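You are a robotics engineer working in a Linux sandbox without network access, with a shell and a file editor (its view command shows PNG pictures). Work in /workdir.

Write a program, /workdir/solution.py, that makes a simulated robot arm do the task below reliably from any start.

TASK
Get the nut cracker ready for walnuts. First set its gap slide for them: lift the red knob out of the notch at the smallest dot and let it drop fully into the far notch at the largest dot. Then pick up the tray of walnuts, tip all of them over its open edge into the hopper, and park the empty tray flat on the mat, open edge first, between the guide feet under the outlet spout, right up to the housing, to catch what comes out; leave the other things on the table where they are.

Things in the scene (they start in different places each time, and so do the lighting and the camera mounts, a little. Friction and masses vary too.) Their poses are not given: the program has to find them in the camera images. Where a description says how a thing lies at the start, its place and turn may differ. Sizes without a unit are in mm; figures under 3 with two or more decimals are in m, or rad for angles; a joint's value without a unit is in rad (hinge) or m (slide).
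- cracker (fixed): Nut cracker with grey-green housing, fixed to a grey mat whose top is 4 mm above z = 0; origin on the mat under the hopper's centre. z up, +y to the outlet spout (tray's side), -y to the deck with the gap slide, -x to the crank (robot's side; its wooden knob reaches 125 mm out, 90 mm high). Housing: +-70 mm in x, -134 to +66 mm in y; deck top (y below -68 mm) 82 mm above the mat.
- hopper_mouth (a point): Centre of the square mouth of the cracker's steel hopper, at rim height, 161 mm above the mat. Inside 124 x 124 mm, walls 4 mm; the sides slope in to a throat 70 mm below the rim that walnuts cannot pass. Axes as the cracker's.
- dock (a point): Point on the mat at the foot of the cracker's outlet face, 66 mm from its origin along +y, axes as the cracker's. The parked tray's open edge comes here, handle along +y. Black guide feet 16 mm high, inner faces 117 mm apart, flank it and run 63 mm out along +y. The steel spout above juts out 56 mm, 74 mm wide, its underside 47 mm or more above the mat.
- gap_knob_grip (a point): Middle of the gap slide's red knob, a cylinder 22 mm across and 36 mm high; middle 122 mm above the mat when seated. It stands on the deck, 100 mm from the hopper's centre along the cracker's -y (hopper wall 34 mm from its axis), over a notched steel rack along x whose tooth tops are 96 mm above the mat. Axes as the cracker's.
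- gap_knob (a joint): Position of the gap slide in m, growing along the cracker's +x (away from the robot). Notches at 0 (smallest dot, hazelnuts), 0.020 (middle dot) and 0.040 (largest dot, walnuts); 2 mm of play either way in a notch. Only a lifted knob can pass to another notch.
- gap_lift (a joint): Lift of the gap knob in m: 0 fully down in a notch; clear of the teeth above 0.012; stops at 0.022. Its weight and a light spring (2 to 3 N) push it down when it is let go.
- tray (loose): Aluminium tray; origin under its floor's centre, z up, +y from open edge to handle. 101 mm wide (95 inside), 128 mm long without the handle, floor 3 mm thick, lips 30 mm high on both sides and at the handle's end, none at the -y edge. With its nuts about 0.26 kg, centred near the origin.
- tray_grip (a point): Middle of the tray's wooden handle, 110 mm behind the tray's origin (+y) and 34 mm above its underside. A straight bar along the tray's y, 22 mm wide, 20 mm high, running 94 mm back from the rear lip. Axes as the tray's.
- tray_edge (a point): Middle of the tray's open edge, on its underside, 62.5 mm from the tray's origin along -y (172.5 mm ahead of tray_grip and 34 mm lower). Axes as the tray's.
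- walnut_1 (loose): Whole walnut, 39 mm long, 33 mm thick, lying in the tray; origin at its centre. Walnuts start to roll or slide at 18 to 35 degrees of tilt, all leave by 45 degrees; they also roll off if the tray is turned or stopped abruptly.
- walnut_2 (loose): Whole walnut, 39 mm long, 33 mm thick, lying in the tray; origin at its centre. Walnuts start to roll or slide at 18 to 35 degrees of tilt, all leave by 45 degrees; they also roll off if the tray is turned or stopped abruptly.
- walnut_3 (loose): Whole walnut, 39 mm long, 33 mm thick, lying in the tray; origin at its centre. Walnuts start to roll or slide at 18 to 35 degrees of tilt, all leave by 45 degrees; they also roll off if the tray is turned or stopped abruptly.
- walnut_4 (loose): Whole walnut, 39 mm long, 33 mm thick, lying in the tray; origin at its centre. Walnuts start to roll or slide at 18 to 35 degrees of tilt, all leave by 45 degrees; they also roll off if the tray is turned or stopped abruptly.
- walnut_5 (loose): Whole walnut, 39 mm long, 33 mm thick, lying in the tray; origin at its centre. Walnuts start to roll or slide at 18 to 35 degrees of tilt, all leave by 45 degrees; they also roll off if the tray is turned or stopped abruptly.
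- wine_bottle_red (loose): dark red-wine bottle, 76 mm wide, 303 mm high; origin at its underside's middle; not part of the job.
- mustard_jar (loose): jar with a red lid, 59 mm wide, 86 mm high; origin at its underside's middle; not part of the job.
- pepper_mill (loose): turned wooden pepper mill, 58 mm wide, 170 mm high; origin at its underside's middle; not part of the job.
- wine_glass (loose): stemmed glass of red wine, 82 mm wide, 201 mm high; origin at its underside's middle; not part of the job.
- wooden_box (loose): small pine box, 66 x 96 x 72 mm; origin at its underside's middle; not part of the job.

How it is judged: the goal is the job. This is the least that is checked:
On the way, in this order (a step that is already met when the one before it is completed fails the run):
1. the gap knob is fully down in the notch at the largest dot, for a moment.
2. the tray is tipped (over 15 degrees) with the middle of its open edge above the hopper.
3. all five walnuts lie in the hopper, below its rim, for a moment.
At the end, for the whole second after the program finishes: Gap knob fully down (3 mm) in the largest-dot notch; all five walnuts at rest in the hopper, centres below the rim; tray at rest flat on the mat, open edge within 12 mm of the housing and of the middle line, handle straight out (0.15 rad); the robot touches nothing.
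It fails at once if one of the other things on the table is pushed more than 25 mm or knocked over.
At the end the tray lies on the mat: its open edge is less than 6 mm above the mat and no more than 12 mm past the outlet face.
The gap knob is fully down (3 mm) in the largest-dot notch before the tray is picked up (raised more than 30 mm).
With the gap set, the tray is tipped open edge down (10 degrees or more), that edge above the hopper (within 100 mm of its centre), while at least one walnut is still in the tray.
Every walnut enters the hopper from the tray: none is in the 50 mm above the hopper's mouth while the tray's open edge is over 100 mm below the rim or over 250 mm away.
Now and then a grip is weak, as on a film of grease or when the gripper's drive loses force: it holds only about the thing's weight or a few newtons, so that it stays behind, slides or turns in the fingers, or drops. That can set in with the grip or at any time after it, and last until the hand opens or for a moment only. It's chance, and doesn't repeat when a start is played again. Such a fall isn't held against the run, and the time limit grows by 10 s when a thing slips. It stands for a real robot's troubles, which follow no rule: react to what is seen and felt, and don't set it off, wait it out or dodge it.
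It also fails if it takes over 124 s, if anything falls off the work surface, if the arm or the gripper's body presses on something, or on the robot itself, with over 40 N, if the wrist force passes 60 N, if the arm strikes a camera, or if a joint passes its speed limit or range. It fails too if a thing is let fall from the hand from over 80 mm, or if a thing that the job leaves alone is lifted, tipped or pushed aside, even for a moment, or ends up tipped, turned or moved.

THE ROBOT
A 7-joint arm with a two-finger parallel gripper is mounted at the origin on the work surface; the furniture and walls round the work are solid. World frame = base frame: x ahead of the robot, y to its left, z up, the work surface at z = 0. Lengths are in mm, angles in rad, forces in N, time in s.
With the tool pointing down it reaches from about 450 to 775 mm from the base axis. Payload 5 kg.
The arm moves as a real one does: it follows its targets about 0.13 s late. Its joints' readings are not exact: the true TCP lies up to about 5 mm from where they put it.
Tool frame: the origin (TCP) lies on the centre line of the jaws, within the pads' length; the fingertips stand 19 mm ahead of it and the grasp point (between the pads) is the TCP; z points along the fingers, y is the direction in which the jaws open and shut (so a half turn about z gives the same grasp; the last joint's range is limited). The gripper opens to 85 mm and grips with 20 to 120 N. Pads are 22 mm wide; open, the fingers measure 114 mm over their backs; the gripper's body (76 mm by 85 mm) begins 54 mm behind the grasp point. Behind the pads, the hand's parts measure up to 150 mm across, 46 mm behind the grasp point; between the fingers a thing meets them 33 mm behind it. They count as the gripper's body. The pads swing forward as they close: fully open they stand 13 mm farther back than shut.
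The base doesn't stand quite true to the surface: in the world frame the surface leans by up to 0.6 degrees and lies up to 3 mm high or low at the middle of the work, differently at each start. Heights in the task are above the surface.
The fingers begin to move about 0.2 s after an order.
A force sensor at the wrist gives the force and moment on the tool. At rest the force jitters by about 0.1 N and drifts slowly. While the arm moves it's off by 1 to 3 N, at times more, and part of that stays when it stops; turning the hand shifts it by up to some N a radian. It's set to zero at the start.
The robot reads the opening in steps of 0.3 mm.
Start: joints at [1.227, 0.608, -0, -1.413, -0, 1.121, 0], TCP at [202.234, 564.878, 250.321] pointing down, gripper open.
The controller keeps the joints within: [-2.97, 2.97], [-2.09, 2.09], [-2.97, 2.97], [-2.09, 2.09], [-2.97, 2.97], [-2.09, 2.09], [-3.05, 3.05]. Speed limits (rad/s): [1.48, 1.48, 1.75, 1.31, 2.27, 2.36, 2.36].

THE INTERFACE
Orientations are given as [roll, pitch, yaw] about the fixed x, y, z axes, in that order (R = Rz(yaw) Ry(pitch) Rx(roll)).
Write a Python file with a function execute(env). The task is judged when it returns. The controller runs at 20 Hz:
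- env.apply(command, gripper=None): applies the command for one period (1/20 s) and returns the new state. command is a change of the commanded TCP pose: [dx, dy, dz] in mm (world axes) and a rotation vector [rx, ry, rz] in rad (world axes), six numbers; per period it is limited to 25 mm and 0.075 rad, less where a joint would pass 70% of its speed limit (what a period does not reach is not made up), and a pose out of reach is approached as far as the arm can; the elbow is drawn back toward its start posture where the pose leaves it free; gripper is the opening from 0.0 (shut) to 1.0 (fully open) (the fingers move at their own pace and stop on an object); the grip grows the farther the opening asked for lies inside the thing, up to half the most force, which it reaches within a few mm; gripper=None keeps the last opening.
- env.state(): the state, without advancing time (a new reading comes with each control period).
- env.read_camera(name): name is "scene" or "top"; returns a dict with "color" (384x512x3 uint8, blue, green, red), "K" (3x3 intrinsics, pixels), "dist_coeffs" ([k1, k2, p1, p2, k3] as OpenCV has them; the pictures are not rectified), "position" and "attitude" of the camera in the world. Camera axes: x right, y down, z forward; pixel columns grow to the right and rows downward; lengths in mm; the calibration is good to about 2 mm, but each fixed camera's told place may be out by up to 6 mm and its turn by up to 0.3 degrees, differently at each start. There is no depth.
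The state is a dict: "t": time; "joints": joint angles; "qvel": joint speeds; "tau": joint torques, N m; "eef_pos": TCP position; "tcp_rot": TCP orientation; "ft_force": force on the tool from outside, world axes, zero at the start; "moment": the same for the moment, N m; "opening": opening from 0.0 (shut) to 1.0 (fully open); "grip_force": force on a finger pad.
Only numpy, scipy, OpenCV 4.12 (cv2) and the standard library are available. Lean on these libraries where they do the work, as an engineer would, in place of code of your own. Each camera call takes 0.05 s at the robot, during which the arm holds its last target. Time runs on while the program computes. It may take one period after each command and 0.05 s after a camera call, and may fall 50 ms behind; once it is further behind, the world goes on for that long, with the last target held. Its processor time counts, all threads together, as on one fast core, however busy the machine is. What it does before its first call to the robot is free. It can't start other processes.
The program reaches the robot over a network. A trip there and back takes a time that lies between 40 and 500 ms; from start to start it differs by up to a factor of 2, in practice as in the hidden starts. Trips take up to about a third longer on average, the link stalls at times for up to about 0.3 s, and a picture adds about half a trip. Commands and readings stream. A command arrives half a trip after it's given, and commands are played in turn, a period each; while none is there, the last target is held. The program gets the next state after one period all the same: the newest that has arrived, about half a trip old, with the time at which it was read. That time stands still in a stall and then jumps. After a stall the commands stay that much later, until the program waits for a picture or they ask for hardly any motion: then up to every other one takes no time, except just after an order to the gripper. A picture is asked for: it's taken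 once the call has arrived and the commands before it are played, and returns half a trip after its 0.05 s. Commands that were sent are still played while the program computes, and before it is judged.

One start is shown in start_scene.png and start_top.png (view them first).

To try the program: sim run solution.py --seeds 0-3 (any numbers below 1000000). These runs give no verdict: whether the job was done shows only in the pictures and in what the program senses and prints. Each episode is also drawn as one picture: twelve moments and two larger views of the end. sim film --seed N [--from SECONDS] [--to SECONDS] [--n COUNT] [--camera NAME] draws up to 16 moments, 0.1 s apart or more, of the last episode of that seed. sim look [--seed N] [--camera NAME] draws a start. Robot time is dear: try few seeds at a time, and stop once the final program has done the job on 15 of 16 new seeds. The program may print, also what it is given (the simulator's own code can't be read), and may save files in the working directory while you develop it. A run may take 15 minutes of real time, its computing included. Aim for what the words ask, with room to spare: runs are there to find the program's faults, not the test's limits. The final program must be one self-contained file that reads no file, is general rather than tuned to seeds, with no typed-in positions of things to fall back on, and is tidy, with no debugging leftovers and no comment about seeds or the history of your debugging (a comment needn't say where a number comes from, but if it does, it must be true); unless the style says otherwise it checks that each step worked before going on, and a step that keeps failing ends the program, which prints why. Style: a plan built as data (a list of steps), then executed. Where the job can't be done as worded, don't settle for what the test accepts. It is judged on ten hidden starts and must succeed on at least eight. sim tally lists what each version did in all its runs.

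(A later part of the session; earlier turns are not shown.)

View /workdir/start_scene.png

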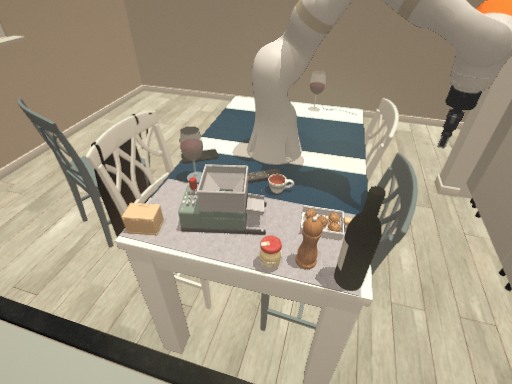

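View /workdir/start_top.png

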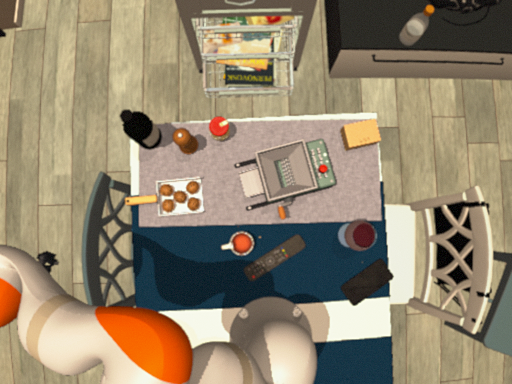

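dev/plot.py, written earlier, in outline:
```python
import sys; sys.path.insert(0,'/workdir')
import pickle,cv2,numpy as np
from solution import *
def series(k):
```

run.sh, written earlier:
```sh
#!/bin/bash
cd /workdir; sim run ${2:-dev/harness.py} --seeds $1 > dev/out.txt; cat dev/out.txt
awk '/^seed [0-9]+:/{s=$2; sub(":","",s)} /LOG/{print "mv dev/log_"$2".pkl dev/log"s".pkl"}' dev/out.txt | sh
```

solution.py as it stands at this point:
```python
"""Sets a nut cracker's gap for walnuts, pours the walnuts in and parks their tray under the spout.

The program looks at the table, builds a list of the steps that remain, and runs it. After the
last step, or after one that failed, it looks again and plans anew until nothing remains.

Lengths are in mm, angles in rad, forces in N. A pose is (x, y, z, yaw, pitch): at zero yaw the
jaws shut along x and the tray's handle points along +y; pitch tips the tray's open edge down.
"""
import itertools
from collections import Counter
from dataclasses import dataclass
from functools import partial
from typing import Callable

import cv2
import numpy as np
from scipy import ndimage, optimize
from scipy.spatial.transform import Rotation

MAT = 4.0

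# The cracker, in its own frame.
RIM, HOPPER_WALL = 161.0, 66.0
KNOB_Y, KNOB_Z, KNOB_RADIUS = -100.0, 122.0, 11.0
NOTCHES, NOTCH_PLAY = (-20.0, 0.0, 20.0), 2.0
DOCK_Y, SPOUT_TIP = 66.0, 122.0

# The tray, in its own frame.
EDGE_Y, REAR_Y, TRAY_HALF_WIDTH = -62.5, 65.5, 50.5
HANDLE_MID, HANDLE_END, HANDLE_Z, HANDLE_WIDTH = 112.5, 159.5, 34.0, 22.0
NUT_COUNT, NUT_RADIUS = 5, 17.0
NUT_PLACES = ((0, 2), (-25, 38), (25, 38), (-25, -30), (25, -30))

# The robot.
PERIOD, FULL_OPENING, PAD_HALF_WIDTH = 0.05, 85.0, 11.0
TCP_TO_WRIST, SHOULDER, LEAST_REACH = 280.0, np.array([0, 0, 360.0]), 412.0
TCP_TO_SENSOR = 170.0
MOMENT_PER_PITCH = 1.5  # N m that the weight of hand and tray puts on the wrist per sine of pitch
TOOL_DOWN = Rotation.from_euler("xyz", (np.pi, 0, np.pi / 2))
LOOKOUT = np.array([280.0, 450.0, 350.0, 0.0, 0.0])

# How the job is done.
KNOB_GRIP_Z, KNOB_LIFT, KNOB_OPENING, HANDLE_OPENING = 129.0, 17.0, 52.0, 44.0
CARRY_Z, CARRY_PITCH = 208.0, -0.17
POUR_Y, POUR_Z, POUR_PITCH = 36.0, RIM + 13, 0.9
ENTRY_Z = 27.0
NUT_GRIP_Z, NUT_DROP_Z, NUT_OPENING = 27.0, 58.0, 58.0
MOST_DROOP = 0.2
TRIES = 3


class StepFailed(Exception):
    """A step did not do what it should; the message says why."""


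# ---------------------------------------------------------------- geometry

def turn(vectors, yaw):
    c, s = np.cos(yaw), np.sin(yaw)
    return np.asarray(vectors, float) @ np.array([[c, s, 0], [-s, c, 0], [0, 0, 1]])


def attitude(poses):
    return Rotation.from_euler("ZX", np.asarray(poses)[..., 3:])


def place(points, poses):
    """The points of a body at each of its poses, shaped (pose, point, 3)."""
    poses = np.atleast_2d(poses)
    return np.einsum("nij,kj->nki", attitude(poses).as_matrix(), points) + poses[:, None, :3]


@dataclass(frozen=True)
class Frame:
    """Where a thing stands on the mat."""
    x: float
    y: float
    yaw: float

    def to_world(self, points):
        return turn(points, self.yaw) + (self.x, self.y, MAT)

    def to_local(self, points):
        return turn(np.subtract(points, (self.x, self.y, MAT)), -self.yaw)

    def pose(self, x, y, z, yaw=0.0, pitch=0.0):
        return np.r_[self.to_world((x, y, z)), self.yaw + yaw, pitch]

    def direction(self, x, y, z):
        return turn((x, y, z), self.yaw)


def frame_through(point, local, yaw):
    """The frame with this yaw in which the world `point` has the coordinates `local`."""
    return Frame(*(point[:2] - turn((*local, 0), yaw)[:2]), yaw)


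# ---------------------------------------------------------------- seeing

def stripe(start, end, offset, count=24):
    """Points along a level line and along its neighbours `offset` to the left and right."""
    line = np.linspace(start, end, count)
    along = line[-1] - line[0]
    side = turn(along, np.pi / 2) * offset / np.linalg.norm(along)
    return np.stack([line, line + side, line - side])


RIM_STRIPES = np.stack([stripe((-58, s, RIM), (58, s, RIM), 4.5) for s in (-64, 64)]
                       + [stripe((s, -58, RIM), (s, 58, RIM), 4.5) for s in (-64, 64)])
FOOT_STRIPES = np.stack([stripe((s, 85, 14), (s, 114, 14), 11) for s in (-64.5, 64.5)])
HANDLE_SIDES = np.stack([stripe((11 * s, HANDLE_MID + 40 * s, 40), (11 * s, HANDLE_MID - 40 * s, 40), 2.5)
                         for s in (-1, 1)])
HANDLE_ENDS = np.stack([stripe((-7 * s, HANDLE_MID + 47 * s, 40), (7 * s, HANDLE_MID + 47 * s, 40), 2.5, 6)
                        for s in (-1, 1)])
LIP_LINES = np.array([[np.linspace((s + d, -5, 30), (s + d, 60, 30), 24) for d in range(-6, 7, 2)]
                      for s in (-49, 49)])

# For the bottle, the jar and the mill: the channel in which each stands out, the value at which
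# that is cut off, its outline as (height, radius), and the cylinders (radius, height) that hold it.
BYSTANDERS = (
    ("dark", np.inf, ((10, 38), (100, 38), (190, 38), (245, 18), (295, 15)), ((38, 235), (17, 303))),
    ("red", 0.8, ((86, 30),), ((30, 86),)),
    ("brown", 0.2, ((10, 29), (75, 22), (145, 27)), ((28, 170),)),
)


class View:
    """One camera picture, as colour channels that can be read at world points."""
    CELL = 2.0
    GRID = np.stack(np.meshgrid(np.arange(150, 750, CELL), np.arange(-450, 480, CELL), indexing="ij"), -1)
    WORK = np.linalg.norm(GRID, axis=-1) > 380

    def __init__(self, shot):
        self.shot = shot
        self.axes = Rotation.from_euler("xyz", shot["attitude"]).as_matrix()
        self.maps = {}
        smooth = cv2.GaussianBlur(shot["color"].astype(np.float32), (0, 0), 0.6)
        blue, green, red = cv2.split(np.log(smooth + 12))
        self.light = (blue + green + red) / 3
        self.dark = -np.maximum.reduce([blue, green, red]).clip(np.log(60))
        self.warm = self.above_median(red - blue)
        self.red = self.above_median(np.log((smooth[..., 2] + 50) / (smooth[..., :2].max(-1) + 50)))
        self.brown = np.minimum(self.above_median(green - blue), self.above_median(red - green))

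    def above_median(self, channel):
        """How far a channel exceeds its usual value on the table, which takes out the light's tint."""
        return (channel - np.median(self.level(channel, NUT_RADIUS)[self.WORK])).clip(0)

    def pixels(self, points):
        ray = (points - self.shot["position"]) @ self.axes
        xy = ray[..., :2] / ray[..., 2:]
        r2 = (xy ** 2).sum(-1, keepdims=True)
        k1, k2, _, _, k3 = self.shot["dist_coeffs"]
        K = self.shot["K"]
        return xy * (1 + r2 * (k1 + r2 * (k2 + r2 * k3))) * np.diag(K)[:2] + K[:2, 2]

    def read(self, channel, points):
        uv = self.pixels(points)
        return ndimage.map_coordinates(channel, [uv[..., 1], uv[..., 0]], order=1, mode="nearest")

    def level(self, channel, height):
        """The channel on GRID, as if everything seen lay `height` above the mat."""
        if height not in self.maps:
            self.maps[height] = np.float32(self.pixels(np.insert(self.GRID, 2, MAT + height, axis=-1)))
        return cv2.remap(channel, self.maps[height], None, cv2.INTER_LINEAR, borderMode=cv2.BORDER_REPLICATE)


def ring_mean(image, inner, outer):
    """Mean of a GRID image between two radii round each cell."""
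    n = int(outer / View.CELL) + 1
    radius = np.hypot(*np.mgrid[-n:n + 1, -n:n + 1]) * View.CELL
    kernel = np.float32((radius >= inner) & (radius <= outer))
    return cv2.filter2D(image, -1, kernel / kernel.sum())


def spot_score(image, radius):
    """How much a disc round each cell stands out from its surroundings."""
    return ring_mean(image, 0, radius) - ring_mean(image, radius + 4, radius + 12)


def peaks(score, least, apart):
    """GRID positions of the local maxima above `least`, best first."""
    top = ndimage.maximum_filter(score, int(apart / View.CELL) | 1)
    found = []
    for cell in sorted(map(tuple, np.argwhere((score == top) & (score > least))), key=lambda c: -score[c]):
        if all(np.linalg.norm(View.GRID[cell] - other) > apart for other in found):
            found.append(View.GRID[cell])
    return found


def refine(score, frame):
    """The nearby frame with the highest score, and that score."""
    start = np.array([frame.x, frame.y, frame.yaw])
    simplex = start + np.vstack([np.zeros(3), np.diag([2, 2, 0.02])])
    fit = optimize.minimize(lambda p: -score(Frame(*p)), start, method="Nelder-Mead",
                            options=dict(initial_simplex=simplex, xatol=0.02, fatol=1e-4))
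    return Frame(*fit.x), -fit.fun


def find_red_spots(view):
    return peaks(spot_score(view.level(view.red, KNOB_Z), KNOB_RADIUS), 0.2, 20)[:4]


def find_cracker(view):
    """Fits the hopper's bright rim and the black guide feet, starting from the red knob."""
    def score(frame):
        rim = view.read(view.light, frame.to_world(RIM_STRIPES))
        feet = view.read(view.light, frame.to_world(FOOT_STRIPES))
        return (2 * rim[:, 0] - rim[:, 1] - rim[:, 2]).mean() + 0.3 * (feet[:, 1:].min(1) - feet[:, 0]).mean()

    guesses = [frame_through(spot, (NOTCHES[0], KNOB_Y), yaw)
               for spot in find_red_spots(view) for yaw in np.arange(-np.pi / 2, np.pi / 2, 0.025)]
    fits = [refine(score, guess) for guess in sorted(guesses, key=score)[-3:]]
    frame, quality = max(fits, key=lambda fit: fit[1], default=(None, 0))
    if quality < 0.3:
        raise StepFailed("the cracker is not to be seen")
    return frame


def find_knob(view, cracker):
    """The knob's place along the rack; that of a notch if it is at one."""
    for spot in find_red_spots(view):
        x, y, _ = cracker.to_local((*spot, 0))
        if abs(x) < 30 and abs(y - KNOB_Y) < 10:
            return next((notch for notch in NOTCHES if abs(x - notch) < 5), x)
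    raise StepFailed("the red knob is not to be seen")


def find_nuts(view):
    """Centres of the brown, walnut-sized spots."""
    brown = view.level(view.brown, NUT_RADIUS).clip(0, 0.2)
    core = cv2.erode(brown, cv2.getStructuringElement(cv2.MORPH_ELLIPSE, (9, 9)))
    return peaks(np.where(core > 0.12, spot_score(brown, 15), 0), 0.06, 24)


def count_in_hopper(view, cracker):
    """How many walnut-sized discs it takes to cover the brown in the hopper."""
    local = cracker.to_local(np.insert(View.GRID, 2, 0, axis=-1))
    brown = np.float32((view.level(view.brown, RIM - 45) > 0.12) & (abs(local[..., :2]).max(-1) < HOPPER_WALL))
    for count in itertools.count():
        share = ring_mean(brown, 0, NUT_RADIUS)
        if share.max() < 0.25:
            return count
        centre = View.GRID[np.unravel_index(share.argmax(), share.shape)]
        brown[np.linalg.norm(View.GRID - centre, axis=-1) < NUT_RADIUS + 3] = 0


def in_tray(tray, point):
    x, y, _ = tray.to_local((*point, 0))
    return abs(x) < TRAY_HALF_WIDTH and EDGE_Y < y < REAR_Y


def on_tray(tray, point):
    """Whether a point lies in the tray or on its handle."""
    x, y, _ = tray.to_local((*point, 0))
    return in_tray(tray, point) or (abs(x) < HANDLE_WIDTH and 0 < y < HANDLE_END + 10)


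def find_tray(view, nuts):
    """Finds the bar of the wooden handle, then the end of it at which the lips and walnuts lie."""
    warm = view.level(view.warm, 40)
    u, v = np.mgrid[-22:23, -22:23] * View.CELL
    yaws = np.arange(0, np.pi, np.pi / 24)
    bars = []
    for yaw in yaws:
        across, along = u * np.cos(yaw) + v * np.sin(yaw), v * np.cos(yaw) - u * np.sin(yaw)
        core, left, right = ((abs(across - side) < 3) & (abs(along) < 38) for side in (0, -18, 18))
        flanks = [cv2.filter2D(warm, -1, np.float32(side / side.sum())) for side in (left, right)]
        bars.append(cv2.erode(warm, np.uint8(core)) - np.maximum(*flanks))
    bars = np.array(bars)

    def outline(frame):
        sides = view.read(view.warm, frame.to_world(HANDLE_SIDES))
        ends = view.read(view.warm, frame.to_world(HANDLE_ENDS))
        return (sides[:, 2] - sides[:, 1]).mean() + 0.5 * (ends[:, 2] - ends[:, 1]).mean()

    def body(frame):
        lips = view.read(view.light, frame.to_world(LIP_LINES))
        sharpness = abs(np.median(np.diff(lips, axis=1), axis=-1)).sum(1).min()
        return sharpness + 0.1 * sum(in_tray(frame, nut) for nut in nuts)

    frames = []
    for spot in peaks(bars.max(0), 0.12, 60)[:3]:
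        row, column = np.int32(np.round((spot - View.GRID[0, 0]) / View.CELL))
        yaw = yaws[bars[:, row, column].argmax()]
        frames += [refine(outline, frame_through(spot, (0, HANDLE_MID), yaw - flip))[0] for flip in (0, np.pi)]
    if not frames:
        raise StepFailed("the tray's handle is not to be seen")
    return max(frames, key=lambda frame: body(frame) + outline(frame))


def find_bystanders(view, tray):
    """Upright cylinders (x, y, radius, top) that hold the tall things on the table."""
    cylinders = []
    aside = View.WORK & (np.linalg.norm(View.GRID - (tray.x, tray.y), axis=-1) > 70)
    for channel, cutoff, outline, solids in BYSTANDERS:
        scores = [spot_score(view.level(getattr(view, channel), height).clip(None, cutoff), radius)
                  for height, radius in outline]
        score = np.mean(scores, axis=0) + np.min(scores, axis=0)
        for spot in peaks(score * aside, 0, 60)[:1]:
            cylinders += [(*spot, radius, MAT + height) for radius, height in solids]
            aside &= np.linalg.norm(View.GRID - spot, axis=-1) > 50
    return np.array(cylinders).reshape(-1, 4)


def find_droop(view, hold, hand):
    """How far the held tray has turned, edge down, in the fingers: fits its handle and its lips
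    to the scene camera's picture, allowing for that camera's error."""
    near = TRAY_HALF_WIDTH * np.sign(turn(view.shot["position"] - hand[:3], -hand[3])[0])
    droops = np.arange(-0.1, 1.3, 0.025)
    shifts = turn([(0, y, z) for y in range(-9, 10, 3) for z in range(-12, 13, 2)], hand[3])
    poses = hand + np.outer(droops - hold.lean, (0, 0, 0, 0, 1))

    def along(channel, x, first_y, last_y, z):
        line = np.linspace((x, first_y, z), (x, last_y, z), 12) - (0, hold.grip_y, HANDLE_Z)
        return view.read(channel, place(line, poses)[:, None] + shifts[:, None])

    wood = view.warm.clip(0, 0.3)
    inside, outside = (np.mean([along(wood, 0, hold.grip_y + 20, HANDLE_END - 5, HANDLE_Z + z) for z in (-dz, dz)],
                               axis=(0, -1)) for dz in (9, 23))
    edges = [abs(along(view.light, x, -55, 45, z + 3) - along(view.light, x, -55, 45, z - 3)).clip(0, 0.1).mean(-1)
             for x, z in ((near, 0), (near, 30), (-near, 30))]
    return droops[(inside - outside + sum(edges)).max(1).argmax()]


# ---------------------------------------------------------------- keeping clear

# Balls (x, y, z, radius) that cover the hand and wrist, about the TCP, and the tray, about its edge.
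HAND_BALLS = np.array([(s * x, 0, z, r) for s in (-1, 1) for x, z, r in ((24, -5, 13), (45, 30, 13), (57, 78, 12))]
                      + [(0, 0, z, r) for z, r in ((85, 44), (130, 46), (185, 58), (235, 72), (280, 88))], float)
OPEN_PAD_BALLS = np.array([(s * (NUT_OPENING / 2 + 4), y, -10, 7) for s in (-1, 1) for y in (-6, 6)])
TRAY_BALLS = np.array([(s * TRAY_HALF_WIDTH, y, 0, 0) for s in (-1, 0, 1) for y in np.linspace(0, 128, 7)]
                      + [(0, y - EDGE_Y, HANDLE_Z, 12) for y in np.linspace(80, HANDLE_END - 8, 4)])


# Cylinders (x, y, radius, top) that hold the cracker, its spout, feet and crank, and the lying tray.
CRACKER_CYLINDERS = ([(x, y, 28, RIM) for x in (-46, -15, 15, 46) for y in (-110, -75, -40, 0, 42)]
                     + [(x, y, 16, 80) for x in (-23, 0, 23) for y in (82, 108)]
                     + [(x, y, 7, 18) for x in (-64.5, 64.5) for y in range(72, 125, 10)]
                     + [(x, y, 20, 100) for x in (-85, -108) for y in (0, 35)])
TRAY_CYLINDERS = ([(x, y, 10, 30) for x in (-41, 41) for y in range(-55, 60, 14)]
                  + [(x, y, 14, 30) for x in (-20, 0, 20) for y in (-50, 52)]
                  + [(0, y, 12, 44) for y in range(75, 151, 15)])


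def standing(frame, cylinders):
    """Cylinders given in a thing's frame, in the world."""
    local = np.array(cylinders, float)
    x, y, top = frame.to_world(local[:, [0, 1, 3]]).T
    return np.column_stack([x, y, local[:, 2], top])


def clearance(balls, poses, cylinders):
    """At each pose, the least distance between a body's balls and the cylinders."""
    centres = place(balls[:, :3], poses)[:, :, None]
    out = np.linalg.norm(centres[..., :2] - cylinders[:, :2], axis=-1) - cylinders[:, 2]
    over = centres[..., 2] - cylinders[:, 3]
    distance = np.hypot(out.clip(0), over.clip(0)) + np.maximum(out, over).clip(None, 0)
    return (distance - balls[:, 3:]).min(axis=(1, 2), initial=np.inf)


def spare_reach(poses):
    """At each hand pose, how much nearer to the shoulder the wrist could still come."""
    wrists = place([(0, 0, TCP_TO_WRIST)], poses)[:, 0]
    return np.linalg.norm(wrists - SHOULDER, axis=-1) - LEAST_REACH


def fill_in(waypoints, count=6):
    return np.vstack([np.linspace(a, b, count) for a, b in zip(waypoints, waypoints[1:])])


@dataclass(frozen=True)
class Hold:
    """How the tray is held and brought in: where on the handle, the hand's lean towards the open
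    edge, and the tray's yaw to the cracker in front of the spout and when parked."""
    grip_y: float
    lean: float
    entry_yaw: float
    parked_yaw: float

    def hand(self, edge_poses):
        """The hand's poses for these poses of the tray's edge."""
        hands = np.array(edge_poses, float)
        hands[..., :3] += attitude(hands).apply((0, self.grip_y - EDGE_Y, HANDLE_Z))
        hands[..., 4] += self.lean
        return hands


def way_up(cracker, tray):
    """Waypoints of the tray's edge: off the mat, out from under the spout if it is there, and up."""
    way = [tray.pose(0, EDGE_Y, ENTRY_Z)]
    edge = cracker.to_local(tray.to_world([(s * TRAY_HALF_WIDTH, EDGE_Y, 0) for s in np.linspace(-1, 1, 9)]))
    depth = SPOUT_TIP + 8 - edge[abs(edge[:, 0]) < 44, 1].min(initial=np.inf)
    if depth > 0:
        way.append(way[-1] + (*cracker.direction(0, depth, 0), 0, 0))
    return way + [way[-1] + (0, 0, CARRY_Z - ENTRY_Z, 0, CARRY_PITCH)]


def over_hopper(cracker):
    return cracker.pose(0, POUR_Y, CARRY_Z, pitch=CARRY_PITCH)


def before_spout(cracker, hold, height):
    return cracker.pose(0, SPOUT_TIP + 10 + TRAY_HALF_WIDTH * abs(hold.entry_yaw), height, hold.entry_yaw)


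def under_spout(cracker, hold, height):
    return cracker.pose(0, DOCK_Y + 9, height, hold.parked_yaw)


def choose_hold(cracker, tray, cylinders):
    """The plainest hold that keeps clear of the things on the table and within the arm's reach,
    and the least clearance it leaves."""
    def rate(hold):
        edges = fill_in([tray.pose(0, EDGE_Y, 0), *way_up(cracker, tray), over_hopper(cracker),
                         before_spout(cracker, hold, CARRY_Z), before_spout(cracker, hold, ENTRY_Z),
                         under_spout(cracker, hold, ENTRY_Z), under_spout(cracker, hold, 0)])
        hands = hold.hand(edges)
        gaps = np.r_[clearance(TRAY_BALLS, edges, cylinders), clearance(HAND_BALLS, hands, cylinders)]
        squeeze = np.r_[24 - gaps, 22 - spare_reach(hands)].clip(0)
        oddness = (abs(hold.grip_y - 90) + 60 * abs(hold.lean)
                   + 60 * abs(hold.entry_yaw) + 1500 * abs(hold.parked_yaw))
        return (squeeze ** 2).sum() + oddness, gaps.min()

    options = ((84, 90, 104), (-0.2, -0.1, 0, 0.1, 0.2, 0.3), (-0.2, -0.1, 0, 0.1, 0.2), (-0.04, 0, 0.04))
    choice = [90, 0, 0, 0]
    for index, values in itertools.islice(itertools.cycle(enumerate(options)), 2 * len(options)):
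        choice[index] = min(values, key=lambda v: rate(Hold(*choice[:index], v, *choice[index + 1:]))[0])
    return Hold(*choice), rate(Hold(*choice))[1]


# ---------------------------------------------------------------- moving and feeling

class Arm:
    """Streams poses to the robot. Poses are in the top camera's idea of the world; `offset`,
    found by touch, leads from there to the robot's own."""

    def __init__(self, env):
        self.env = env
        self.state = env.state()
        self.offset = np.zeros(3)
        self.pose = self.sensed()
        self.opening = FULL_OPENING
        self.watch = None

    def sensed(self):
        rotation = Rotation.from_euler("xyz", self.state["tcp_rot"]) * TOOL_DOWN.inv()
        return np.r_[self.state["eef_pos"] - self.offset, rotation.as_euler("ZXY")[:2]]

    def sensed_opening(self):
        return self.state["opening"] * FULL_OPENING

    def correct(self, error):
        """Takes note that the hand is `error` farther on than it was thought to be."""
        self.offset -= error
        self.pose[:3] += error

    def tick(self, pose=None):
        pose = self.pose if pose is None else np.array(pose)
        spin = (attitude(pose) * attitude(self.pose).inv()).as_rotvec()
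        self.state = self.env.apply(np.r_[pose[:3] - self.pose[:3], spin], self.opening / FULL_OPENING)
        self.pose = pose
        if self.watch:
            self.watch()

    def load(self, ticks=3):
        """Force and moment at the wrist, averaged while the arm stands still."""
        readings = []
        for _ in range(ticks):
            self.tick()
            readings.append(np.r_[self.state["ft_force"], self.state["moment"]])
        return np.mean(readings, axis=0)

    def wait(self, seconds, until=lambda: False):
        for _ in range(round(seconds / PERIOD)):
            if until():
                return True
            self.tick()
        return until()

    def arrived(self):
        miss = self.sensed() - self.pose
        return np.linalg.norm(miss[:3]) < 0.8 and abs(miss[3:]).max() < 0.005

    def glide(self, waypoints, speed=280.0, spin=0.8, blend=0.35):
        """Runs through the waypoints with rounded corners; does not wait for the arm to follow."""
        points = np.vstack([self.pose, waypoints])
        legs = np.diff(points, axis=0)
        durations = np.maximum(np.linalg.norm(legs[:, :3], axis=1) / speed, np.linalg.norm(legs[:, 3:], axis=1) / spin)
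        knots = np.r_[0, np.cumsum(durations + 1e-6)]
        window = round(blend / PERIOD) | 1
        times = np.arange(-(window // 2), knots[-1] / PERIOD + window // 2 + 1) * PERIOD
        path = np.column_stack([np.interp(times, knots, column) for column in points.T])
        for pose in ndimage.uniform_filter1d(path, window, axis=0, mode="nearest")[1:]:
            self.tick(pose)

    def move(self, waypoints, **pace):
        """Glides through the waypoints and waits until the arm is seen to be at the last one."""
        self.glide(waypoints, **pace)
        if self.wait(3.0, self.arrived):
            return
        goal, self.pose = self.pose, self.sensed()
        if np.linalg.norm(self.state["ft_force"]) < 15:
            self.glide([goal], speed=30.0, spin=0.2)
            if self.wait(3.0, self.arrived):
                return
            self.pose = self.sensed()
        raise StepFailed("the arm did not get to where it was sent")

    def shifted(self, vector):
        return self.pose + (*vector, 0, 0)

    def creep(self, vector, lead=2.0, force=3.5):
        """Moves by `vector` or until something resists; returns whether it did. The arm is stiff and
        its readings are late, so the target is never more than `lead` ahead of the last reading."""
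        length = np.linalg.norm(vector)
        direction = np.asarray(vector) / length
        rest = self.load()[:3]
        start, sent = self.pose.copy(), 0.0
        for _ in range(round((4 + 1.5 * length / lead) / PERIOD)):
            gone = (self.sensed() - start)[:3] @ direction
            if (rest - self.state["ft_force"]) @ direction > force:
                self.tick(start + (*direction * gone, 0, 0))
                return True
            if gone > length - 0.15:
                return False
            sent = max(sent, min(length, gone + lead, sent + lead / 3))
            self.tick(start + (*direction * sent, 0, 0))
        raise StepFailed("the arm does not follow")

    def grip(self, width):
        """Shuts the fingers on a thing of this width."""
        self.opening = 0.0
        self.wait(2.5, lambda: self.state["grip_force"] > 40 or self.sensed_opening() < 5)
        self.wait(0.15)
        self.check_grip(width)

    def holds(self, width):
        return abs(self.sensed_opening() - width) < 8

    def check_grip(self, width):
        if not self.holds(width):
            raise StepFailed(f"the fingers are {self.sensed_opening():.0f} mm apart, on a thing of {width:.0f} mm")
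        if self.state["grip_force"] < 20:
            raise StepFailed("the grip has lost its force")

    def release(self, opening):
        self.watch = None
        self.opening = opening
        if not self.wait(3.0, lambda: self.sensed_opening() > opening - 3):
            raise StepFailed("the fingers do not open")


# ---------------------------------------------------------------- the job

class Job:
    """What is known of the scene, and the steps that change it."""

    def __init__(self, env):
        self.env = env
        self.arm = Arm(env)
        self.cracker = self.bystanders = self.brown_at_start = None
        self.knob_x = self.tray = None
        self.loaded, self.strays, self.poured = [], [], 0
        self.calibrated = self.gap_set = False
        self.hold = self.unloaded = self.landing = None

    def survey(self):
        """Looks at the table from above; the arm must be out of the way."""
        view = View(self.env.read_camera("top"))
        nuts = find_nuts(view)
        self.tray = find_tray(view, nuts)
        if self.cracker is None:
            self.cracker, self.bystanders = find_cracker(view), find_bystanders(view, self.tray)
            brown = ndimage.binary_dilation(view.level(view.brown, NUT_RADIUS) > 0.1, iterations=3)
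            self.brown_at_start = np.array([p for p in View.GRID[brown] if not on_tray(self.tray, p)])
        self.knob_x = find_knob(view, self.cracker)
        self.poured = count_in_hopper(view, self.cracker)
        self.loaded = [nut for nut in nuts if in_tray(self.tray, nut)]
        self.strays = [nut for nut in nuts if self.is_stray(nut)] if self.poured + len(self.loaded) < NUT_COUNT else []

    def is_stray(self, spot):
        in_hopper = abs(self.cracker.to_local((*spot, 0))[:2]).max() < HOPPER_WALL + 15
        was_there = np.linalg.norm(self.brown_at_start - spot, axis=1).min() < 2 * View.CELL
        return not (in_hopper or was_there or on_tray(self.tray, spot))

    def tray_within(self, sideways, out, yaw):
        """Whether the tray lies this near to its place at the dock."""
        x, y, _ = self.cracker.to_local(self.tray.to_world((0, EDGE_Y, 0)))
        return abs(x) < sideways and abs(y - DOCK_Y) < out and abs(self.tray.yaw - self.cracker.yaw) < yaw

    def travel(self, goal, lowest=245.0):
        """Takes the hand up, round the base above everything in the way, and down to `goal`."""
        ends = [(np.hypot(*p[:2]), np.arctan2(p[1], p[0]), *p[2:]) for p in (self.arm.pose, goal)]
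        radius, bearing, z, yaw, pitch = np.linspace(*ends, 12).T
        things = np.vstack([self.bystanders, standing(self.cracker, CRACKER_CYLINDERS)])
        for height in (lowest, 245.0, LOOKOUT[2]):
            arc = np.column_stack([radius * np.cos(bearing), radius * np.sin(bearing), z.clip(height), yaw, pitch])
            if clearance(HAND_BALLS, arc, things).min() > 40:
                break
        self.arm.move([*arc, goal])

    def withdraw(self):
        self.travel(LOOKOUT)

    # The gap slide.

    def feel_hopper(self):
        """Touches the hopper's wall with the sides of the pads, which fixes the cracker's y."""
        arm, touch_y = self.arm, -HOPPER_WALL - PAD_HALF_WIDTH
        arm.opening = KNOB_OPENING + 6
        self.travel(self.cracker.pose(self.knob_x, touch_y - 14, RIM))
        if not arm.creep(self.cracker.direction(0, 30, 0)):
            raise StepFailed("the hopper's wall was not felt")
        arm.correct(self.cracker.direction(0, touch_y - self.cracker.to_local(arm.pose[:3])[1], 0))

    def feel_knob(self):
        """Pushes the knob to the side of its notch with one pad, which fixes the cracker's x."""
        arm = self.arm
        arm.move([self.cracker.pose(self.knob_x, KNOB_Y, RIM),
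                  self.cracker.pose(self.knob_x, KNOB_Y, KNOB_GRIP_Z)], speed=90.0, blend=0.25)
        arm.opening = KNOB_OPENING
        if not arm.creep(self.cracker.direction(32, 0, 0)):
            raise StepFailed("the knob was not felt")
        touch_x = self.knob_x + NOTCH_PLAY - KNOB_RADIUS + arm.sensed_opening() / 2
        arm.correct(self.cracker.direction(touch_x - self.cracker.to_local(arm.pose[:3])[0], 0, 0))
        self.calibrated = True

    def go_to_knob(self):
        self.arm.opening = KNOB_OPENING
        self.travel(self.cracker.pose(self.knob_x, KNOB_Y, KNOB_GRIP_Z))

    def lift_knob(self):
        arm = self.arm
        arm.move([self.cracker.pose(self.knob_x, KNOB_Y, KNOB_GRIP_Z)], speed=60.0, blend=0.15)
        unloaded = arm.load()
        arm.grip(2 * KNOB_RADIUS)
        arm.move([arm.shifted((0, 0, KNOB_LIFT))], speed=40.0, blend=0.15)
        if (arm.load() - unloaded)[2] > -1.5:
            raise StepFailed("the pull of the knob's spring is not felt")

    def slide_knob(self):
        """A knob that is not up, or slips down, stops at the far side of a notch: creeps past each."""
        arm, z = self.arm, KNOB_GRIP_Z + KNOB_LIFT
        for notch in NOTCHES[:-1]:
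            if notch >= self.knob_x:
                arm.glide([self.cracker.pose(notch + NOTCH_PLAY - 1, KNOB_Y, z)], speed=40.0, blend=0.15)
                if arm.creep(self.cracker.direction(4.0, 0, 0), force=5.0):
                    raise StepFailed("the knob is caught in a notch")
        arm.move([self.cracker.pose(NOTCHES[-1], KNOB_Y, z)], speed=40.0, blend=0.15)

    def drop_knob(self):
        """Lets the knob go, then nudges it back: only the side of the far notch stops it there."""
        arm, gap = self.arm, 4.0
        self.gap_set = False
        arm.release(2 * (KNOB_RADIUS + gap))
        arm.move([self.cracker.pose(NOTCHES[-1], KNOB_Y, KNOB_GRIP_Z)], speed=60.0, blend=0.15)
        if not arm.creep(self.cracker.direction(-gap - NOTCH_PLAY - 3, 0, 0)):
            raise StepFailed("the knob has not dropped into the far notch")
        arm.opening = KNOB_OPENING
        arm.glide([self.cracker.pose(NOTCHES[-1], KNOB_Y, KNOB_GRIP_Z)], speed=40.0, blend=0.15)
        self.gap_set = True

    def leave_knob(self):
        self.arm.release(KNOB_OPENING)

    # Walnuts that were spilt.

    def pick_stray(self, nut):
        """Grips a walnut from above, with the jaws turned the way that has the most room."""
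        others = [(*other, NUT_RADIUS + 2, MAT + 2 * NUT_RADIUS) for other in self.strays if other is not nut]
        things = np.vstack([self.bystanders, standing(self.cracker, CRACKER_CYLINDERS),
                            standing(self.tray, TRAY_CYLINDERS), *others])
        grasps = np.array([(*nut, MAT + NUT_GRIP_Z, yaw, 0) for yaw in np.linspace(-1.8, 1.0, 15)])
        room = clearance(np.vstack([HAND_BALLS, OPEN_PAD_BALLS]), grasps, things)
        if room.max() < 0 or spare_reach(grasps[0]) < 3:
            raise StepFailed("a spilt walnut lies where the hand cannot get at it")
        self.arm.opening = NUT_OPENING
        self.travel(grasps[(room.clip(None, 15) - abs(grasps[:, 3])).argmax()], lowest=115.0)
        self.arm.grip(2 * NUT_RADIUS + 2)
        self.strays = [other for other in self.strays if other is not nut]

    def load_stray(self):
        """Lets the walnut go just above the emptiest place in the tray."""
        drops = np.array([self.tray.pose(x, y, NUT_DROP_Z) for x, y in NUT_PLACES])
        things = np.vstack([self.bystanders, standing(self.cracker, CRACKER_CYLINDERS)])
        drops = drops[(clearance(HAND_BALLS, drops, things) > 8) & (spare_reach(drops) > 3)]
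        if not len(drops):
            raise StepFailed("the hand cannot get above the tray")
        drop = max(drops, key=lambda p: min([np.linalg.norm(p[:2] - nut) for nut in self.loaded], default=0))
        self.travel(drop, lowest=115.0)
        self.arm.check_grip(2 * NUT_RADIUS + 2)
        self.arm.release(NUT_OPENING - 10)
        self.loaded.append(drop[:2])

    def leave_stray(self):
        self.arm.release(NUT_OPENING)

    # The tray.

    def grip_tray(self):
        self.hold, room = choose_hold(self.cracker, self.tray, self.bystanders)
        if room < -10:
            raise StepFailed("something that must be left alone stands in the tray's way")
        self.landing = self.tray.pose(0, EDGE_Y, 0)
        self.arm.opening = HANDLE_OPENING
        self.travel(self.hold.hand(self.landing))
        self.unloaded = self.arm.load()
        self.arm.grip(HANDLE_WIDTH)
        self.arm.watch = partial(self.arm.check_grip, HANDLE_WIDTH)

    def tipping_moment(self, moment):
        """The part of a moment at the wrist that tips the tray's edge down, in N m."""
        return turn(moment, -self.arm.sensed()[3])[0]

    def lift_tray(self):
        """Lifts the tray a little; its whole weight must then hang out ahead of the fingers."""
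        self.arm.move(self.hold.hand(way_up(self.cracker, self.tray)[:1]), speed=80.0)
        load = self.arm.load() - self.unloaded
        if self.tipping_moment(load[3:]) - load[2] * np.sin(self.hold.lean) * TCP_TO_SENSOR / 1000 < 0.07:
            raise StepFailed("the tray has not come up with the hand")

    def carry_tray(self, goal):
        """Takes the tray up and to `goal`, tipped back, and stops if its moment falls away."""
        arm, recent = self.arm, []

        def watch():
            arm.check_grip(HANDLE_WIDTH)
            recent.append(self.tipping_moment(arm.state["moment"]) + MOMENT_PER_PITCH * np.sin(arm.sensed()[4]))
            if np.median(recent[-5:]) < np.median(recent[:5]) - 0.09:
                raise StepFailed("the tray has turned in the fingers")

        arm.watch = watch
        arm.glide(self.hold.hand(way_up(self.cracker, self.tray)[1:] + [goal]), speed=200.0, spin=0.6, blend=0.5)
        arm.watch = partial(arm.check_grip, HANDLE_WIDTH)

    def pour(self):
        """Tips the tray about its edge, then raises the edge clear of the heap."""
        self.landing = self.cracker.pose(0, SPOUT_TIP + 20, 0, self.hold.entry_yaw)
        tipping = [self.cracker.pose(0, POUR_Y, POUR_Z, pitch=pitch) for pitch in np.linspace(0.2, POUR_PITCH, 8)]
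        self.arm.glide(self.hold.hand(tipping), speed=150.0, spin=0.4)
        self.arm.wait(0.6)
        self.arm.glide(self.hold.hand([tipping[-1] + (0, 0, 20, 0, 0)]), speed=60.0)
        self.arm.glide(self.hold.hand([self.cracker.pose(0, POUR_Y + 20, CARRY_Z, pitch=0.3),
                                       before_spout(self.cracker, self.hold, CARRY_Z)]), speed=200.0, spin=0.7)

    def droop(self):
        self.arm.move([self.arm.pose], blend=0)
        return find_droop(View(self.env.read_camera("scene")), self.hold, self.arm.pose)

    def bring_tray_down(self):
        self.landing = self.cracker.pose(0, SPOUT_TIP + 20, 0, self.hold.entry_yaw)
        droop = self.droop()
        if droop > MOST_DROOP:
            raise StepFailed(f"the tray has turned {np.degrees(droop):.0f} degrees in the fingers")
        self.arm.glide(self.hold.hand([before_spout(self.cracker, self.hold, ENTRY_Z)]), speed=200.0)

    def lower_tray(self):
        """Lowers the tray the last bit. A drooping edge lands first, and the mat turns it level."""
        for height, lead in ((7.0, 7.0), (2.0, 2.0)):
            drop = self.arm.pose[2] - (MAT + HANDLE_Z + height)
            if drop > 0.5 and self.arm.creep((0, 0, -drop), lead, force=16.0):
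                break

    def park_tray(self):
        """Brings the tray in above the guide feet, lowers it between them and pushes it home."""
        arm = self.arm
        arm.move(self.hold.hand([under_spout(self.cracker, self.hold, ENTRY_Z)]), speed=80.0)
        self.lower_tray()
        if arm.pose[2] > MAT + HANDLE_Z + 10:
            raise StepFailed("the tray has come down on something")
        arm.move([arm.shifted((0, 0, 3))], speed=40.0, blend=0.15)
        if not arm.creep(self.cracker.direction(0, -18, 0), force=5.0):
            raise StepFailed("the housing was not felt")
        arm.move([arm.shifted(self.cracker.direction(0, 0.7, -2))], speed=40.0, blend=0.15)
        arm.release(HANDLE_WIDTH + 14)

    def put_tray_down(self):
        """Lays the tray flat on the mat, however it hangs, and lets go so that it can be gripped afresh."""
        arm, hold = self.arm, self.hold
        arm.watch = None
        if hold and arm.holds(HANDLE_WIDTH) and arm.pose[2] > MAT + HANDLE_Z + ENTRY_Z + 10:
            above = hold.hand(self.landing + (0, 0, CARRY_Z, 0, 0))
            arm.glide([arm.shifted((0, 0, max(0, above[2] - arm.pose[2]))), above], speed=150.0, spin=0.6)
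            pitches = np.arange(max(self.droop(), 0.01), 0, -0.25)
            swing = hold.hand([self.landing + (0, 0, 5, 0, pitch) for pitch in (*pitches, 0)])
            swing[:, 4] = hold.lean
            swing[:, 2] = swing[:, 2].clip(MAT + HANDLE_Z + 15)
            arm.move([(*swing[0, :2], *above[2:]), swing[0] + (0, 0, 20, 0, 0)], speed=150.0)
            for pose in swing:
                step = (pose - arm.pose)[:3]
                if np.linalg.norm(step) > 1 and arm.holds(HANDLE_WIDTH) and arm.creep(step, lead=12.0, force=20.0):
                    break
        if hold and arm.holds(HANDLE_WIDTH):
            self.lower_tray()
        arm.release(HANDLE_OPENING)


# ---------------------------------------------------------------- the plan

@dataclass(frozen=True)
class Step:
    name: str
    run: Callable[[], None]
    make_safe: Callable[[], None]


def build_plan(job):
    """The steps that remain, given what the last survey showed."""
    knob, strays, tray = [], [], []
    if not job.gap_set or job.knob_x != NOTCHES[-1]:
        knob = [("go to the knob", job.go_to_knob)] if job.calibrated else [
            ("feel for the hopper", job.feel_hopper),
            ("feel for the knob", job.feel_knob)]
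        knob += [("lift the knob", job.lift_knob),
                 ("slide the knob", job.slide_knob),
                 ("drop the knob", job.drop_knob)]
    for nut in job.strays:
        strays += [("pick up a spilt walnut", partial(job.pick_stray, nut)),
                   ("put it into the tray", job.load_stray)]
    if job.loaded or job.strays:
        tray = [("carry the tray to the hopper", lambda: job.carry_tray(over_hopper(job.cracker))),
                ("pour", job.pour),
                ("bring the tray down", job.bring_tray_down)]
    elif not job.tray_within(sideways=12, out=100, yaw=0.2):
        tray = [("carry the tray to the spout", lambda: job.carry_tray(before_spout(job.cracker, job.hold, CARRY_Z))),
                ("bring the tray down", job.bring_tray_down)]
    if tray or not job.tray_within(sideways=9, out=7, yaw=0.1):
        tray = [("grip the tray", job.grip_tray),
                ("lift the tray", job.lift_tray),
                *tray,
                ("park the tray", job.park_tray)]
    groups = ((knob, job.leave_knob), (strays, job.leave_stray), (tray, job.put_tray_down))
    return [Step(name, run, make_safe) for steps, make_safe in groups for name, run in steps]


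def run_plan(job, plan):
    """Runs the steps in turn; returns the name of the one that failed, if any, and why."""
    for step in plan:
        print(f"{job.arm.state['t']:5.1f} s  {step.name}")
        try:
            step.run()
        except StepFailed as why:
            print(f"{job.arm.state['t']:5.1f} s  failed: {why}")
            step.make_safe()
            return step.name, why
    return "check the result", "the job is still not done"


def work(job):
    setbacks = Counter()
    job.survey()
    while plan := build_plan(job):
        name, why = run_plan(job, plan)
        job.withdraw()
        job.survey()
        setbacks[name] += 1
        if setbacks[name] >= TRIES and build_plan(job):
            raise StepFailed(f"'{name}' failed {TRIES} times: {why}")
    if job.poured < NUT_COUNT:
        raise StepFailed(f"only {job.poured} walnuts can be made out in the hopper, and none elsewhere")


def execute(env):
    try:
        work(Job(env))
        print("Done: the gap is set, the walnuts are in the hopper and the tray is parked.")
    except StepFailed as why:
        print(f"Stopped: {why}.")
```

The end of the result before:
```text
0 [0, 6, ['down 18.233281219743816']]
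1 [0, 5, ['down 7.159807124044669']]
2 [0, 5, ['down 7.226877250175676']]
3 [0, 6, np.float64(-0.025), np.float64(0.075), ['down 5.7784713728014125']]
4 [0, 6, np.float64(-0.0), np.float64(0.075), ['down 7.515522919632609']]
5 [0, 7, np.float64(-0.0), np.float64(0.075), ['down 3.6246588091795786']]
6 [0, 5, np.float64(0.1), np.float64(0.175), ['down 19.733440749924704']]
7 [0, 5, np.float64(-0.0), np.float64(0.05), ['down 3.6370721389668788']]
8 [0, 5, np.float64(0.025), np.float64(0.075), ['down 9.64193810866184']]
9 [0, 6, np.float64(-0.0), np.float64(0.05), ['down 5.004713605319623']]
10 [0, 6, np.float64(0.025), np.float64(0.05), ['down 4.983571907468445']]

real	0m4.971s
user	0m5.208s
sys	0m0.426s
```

```bash
cd /workdir/dev; python3 - <<'E'
from plot import *
for k in range(11):
    d=series(k); tops=[p for _,n,p in d['pics'] if n=='top']; c=find_cracker(View(tops[0])); v=View(tops[-1])
    local = c.to_local(np.insert(View.GRID, 2, 0, axis=-1)); ins=abs(local[..., :2]).max(-1) < 66
    b=v.level(v.brown,116)*ins; m=np.float32(b>0.5*np.percentile(b[b>.1],70)); area=m.sum()*4
    o=[]
    for R,E in ((17,20),(19,21),(15,22)):
        mm=m.copy(); g=[]
        for i in range(6):
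            sh=ring_mean(mm,0,R)+0.15*(ring_mean(mm,0,R)>.9)*(1-ring_mean(mm,R+2,R+6)); g.append(round(float(min(1,sh.max())),2)); ce=View.GRID[np.unravel_index(sh.argmax(),sh.shape)]; mm[np.linalg.norm(View.GRID-ce,axis=-1)<E]=0
        o.append(g[3:])
    print(k,area,o)
E
```

```text
0 4520.0 [[0.83, 0.59, 0.0], [0.46, 0.24, 0.12], [1.0, 0.68, 0.01]]
1 4688.0 [[0.89, 0.79, 0.03], [0.58, 0.44, 0.07], [1.0, 0.88, 0.0]]
2 4852.0 [[0.9, 0.72, 0.01], [0.64, 0.41, 0.0], [1.0, 0.82, 0.01]]
3 4388.0 [[0.76, 0.73, 0.0], [0.54, 0.37, 0.01], [0.89, 0.83, 0.0]]
4 4988.0 [[1.0, 1.0, 0.01], [0.69, 0.49, 0.0], [1.0, 1.0, 0.01]]
5 4484.0 [[0.82, 0.69, 0.0], [0.46, 0.25, 0.19], [1.0, 0.76, 0.0]]
6 4424.0 [[0.56, 0.54, 0.03], [0.32, 0.27, 0.01], [0.67, 0.67, 0.05]]
7 4648.0 [[0.78, 0.74, 0.0], [0.53, 0.47, 0.01], [1.0, 1.0, 0.0]]
8 4372.0 [[0.71, 0.33, 0.17], [0.39, 0.14, 0.05], [0.77, 0.4, 0.06]]
9 4740.0 [[1.0, 0.84, 0.0], [0.67, 0.42, 0.01], [1.0, 1.0, 0.0]]
10 4544.0 [[0.84, 0.83, 0.0], [0.42, 0.41, 0.23], [1.0, 1.0, 0.0]]
```

```bash
cd /workdir; python3 - <<'E'
s=open('solution.py').read()
def rep(a,b):
    global s
    assert s.count(a)==1,(s.count(a),a); s=s.replace(a,b)
a=s.index("    brown = np.float32((view.level(view.brown, RIM - 45)"); b=s.index("def in_tray(")
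s=s[:a]+'''    brown = view.level(view.brown, RIM - 45) * (abs(local[..., :2]).max(-1) < HOPPER_WALL)
    heap = np.float32(brown > max(0.1, 0.4 * brown.max()))
    for count in itertools.count():
        share = ring_mean(heap, 0, NUT_RADIUS)
        if share.max() < 0.24:
            return count
        outermost = share - 0.15 * ring_mean(heap, NUT_RADIUS + 2, NUT_RADIUS + 6)
        centre = View.GRID[np.unravel_index(outermost.argmax(), share.shape)]
        heap[np.linalg.norm(View.GRID - centre, axis=-1) < NUT_RADIUS + 3] = 0


'''+s[b:]
rep(" if self.poured + len(self.loaded) < NUT_COUNT else []","")
rep('''        in_hopper = abs(self.cracker.to_local((*spot, 0))[:2]).max() < HOPPER_WALL + 15
''','''        x, y, _ = self.cracker.to_local((*spot, 0))
        on_cracker = abs(x) < 75 and -150 < y < DOCK_Y
''')
rep("in_hopper or was_there","on_cracker or was_there")
open('solution.py','w').write(s)
E
cat > dev/t5.py <<'E'
from plot import *
class Env:
    def __init__(s,p): s.p=list(p)
    def state(s): return dict(tcp_rot=np.array([np.pi,0,1.2]),eef_pos=np.zeros(3))
    def read_camera(s,n): return s.p.pop(0)
for k in sys.argv[1:]:
    d=series(k); tops=[p for _,n,p in d['pics'] if n=='top']; j=Job(Env([tops[0],tops[-1]])); o=[]
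    for i in (0,1): j.survey(); o.append((j.poured,len(j.loaded),len(j.strays),j.knob_x,len(build_plan(j)))); j.gap_set=True
    print(k,o)
E
cd dev; python3 t5.py 0 1 2 3 4 5 6 7 8 9 10
cat > fault.py <<'E'
"""Development only: imitates a weak grip by holding the fingers nearly open, to exercise the recovery."""
exec(open('/workdir/dev/harness.py').read().replace('def execute','def run'))
FAULTS=eval(open('/workdir/dev/faults.txt').read())
def setup(p,NS):
    done=set(); active={}
    def hook(g):
        for n,(msg,delay,dur,mm) in enumerate(FAULTS):
            at=[i for i,m in p.msgs if m.endswith(msg)]
            if n in done or not at: continue
            k=len(p.log)-at[0]-delay*20
            if k<0: continue
            if g<0.01 and (n not in active or len(p.log)-active[n]<dur*20):
                active.setdefault(n,len(p.log)); p.weak=len(p.log); return mm/85
            if n in active: done.add(n)
        return g
    p.hook=hook; p.weak=-99; real=p.apply
    def apply(c,g=None):
        s=dict(real(c,g))
        if len(p.log)-p.weak<20 and s['opening']*85<23: s['grip_force']=59.
        return s
    p.apply=apply
def execute(env): run(env,setup)
E
echo "[('lift the knob',0,99,21.95),('grip the tray',0,99,21.8)]" > faults.txt; ./run.sh 27 dev/fault.py
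echo "[('  pour',5.0,0.2,21.8)]" > faults.txt; ./run.sh 16 dev/fault.py
echo "[('carry the tray to the hopper',1.1,0.2,21.8)]" > faults.txt; ./run.sh 12 dev/fault.py
```

```text
0 [(0, 5, 0, -20.0, 11), (5, 0, 0, 20.0, 0)]
1 [(0, 5, 0, -20.0, 11), (5, 0, 0, 20.0, 0)]
2 [(0, 5, 0, -20.0, 11), (5, 0, 0, 20.0, 0)]
3 [(0, 5, 0, -20.0, 11), (5, 0, 0, 20.0, 0)]
4 [(0, 5, 0, -20.0, 11), (5, 0, 0, 20.0, 0)]
5 [(0, 5, 0, -20.0, 11), (5, 0, 0, 20.0, 0)]
6 [(0, 5, 0, -20.0, 11), (5, 0, 0, 20.0, 0)]
7 [(0, 5, 0, -20.0, 11), (5, 0, 0, 20.0, 0)]
8 [(0, 5, 0, -20.0, 11), (5, 0, 0, 20.0, 0)]
9 [(0, 5, 0, -20.0, 11), (5, 0, 0, 20.0, 0)]
10 [(0, 5, 0, -20.0, 11), (5, 0, 0, 20.0, 0)]
seed 27: stopped at 124.01 s: out of time (124.01 s, 3.48 s of it while the program computed)
  peaks (forces smoothed over 0.04 s; joint_speed as a share of its limit): {'wrist_N': 23.47, 'joint_speed': 0.52}
  printed:
    LOG 5d3dd5
      0.0 s  feel for the hopper
     12.7 s  feel for the knob
     20.1 s  lift the knob
     23.6 s  slide the knob
     24.9 s  failed: the knob is caught in a notch
     29.8 s  go to the knob
     35.1 s  lift the knob
     37.8 s  slide the knob
     43.8 s  drop the knob
     48.6 s  pick up a spilt walnut
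     48.6 s  failed: a spilt walnut lies where the hand cannot get at it
     53.5 s  grip the tray
     59.0 s  lift the tray
     60.5 s  failed: the tray has not come up with the hand
     68.9 s  pick up a spilt walnut
     68.9 s  failed: a spilt walnut lies where the hand cannot get at it
     71.3 s  grip the tray
     76.7 s  lift the tray
     78.2 s  carry the tray to the hopper
     79.0 s  failed: the tray has turned in the fingers
     93.8 s  grip the tray
     99.5 s  lift the tray
    100.9 s  carry the tray to the hopper
    103.5 s  pour
    109.5 s  bring the tray down
    112.1 s  park the tray
seed 27 drawn, picture: /workdir/pics/film_73_27.png
1 run
seed 16: ran (94.61 s, 2.27 s of it while the program computed)
  peaks (forces smoothed over 0.04 s; joint_speed as a share of its limit): {'wrist_N': 21.06, 'joint_speed': 0.46}
  printed:
    LOG b0f37e
      0.0 s  feel for the hopper
     10.7 s  feel for the knob
     17.5 s  lift the knob
     20.6 s  slide the knob
     25.6 s  drop the knob
     29.5 s  grip the tray
     34.1 s  lift the tray
     34.7 s  failed: the grip has lost its force
     41.6 s  grip the tray
     46.6 s  lift the tray
     47.9 s  carry the tray to the hopper
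     49.9 s  pour
     55.9 s  bring the tray down
     56.4 s  failed: the tray has turned 20 degrees in the fingers
     70.6 s  grip the tray
     75.0 s  lift the tray
     76.2 s  carry the tray to the spout
     77.7 s  bring the tray down
     79.9 s  park the tray
    Done: the gap is set, the walnuts are in the hopper and the tray is parked.
seed 16 drawn, picture: /workdir/pics/film_74_16.png
1 run
seed 12: ran (79.42 s, 2.11 s of it while the program computed)
  peaks (forces smoothed over 0.04 s; joint_speed as a share of its limit): {'wrist_N': 24.12, 'joint_speed': 0.34}
  printed:
    LOG e961ea
      0.0 s  feel for the hopper
      9.5 s  feel for the knob
     17.6 s  lift the knob
     20.9 s  slide the knob
     26.7 s  drop the knob
     31.2 s  grip the tray
     36.5 s  lift the tray
     38.0 s  carry the tray to the hopper
     40.0 s  failed: the tray has turned in the fingers
     60.7 s  pick up a spilt walnut
     66.4 s  put it into the tray
     70.8 s  pick up a spilt walnut
     70.8 s  failed: a spilt walnut lies where the hand cannot get at it
     74.3 s  pick up a spilt walnut
     74.3 s  failed: a spilt walnut lies where the hand cannot get at it
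     75.7 s  pick up a spilt walnut
     75.7 s  failed: a spilt walnut lies where the hand cannot get at it
    Stopped: 'pick up a spilt walnut' failed 3 times: a spilt walnut lies where the hand cannot get at it.
seed 12 drawn, picture: /workdir/pics/film_75_12.png
1 run
```

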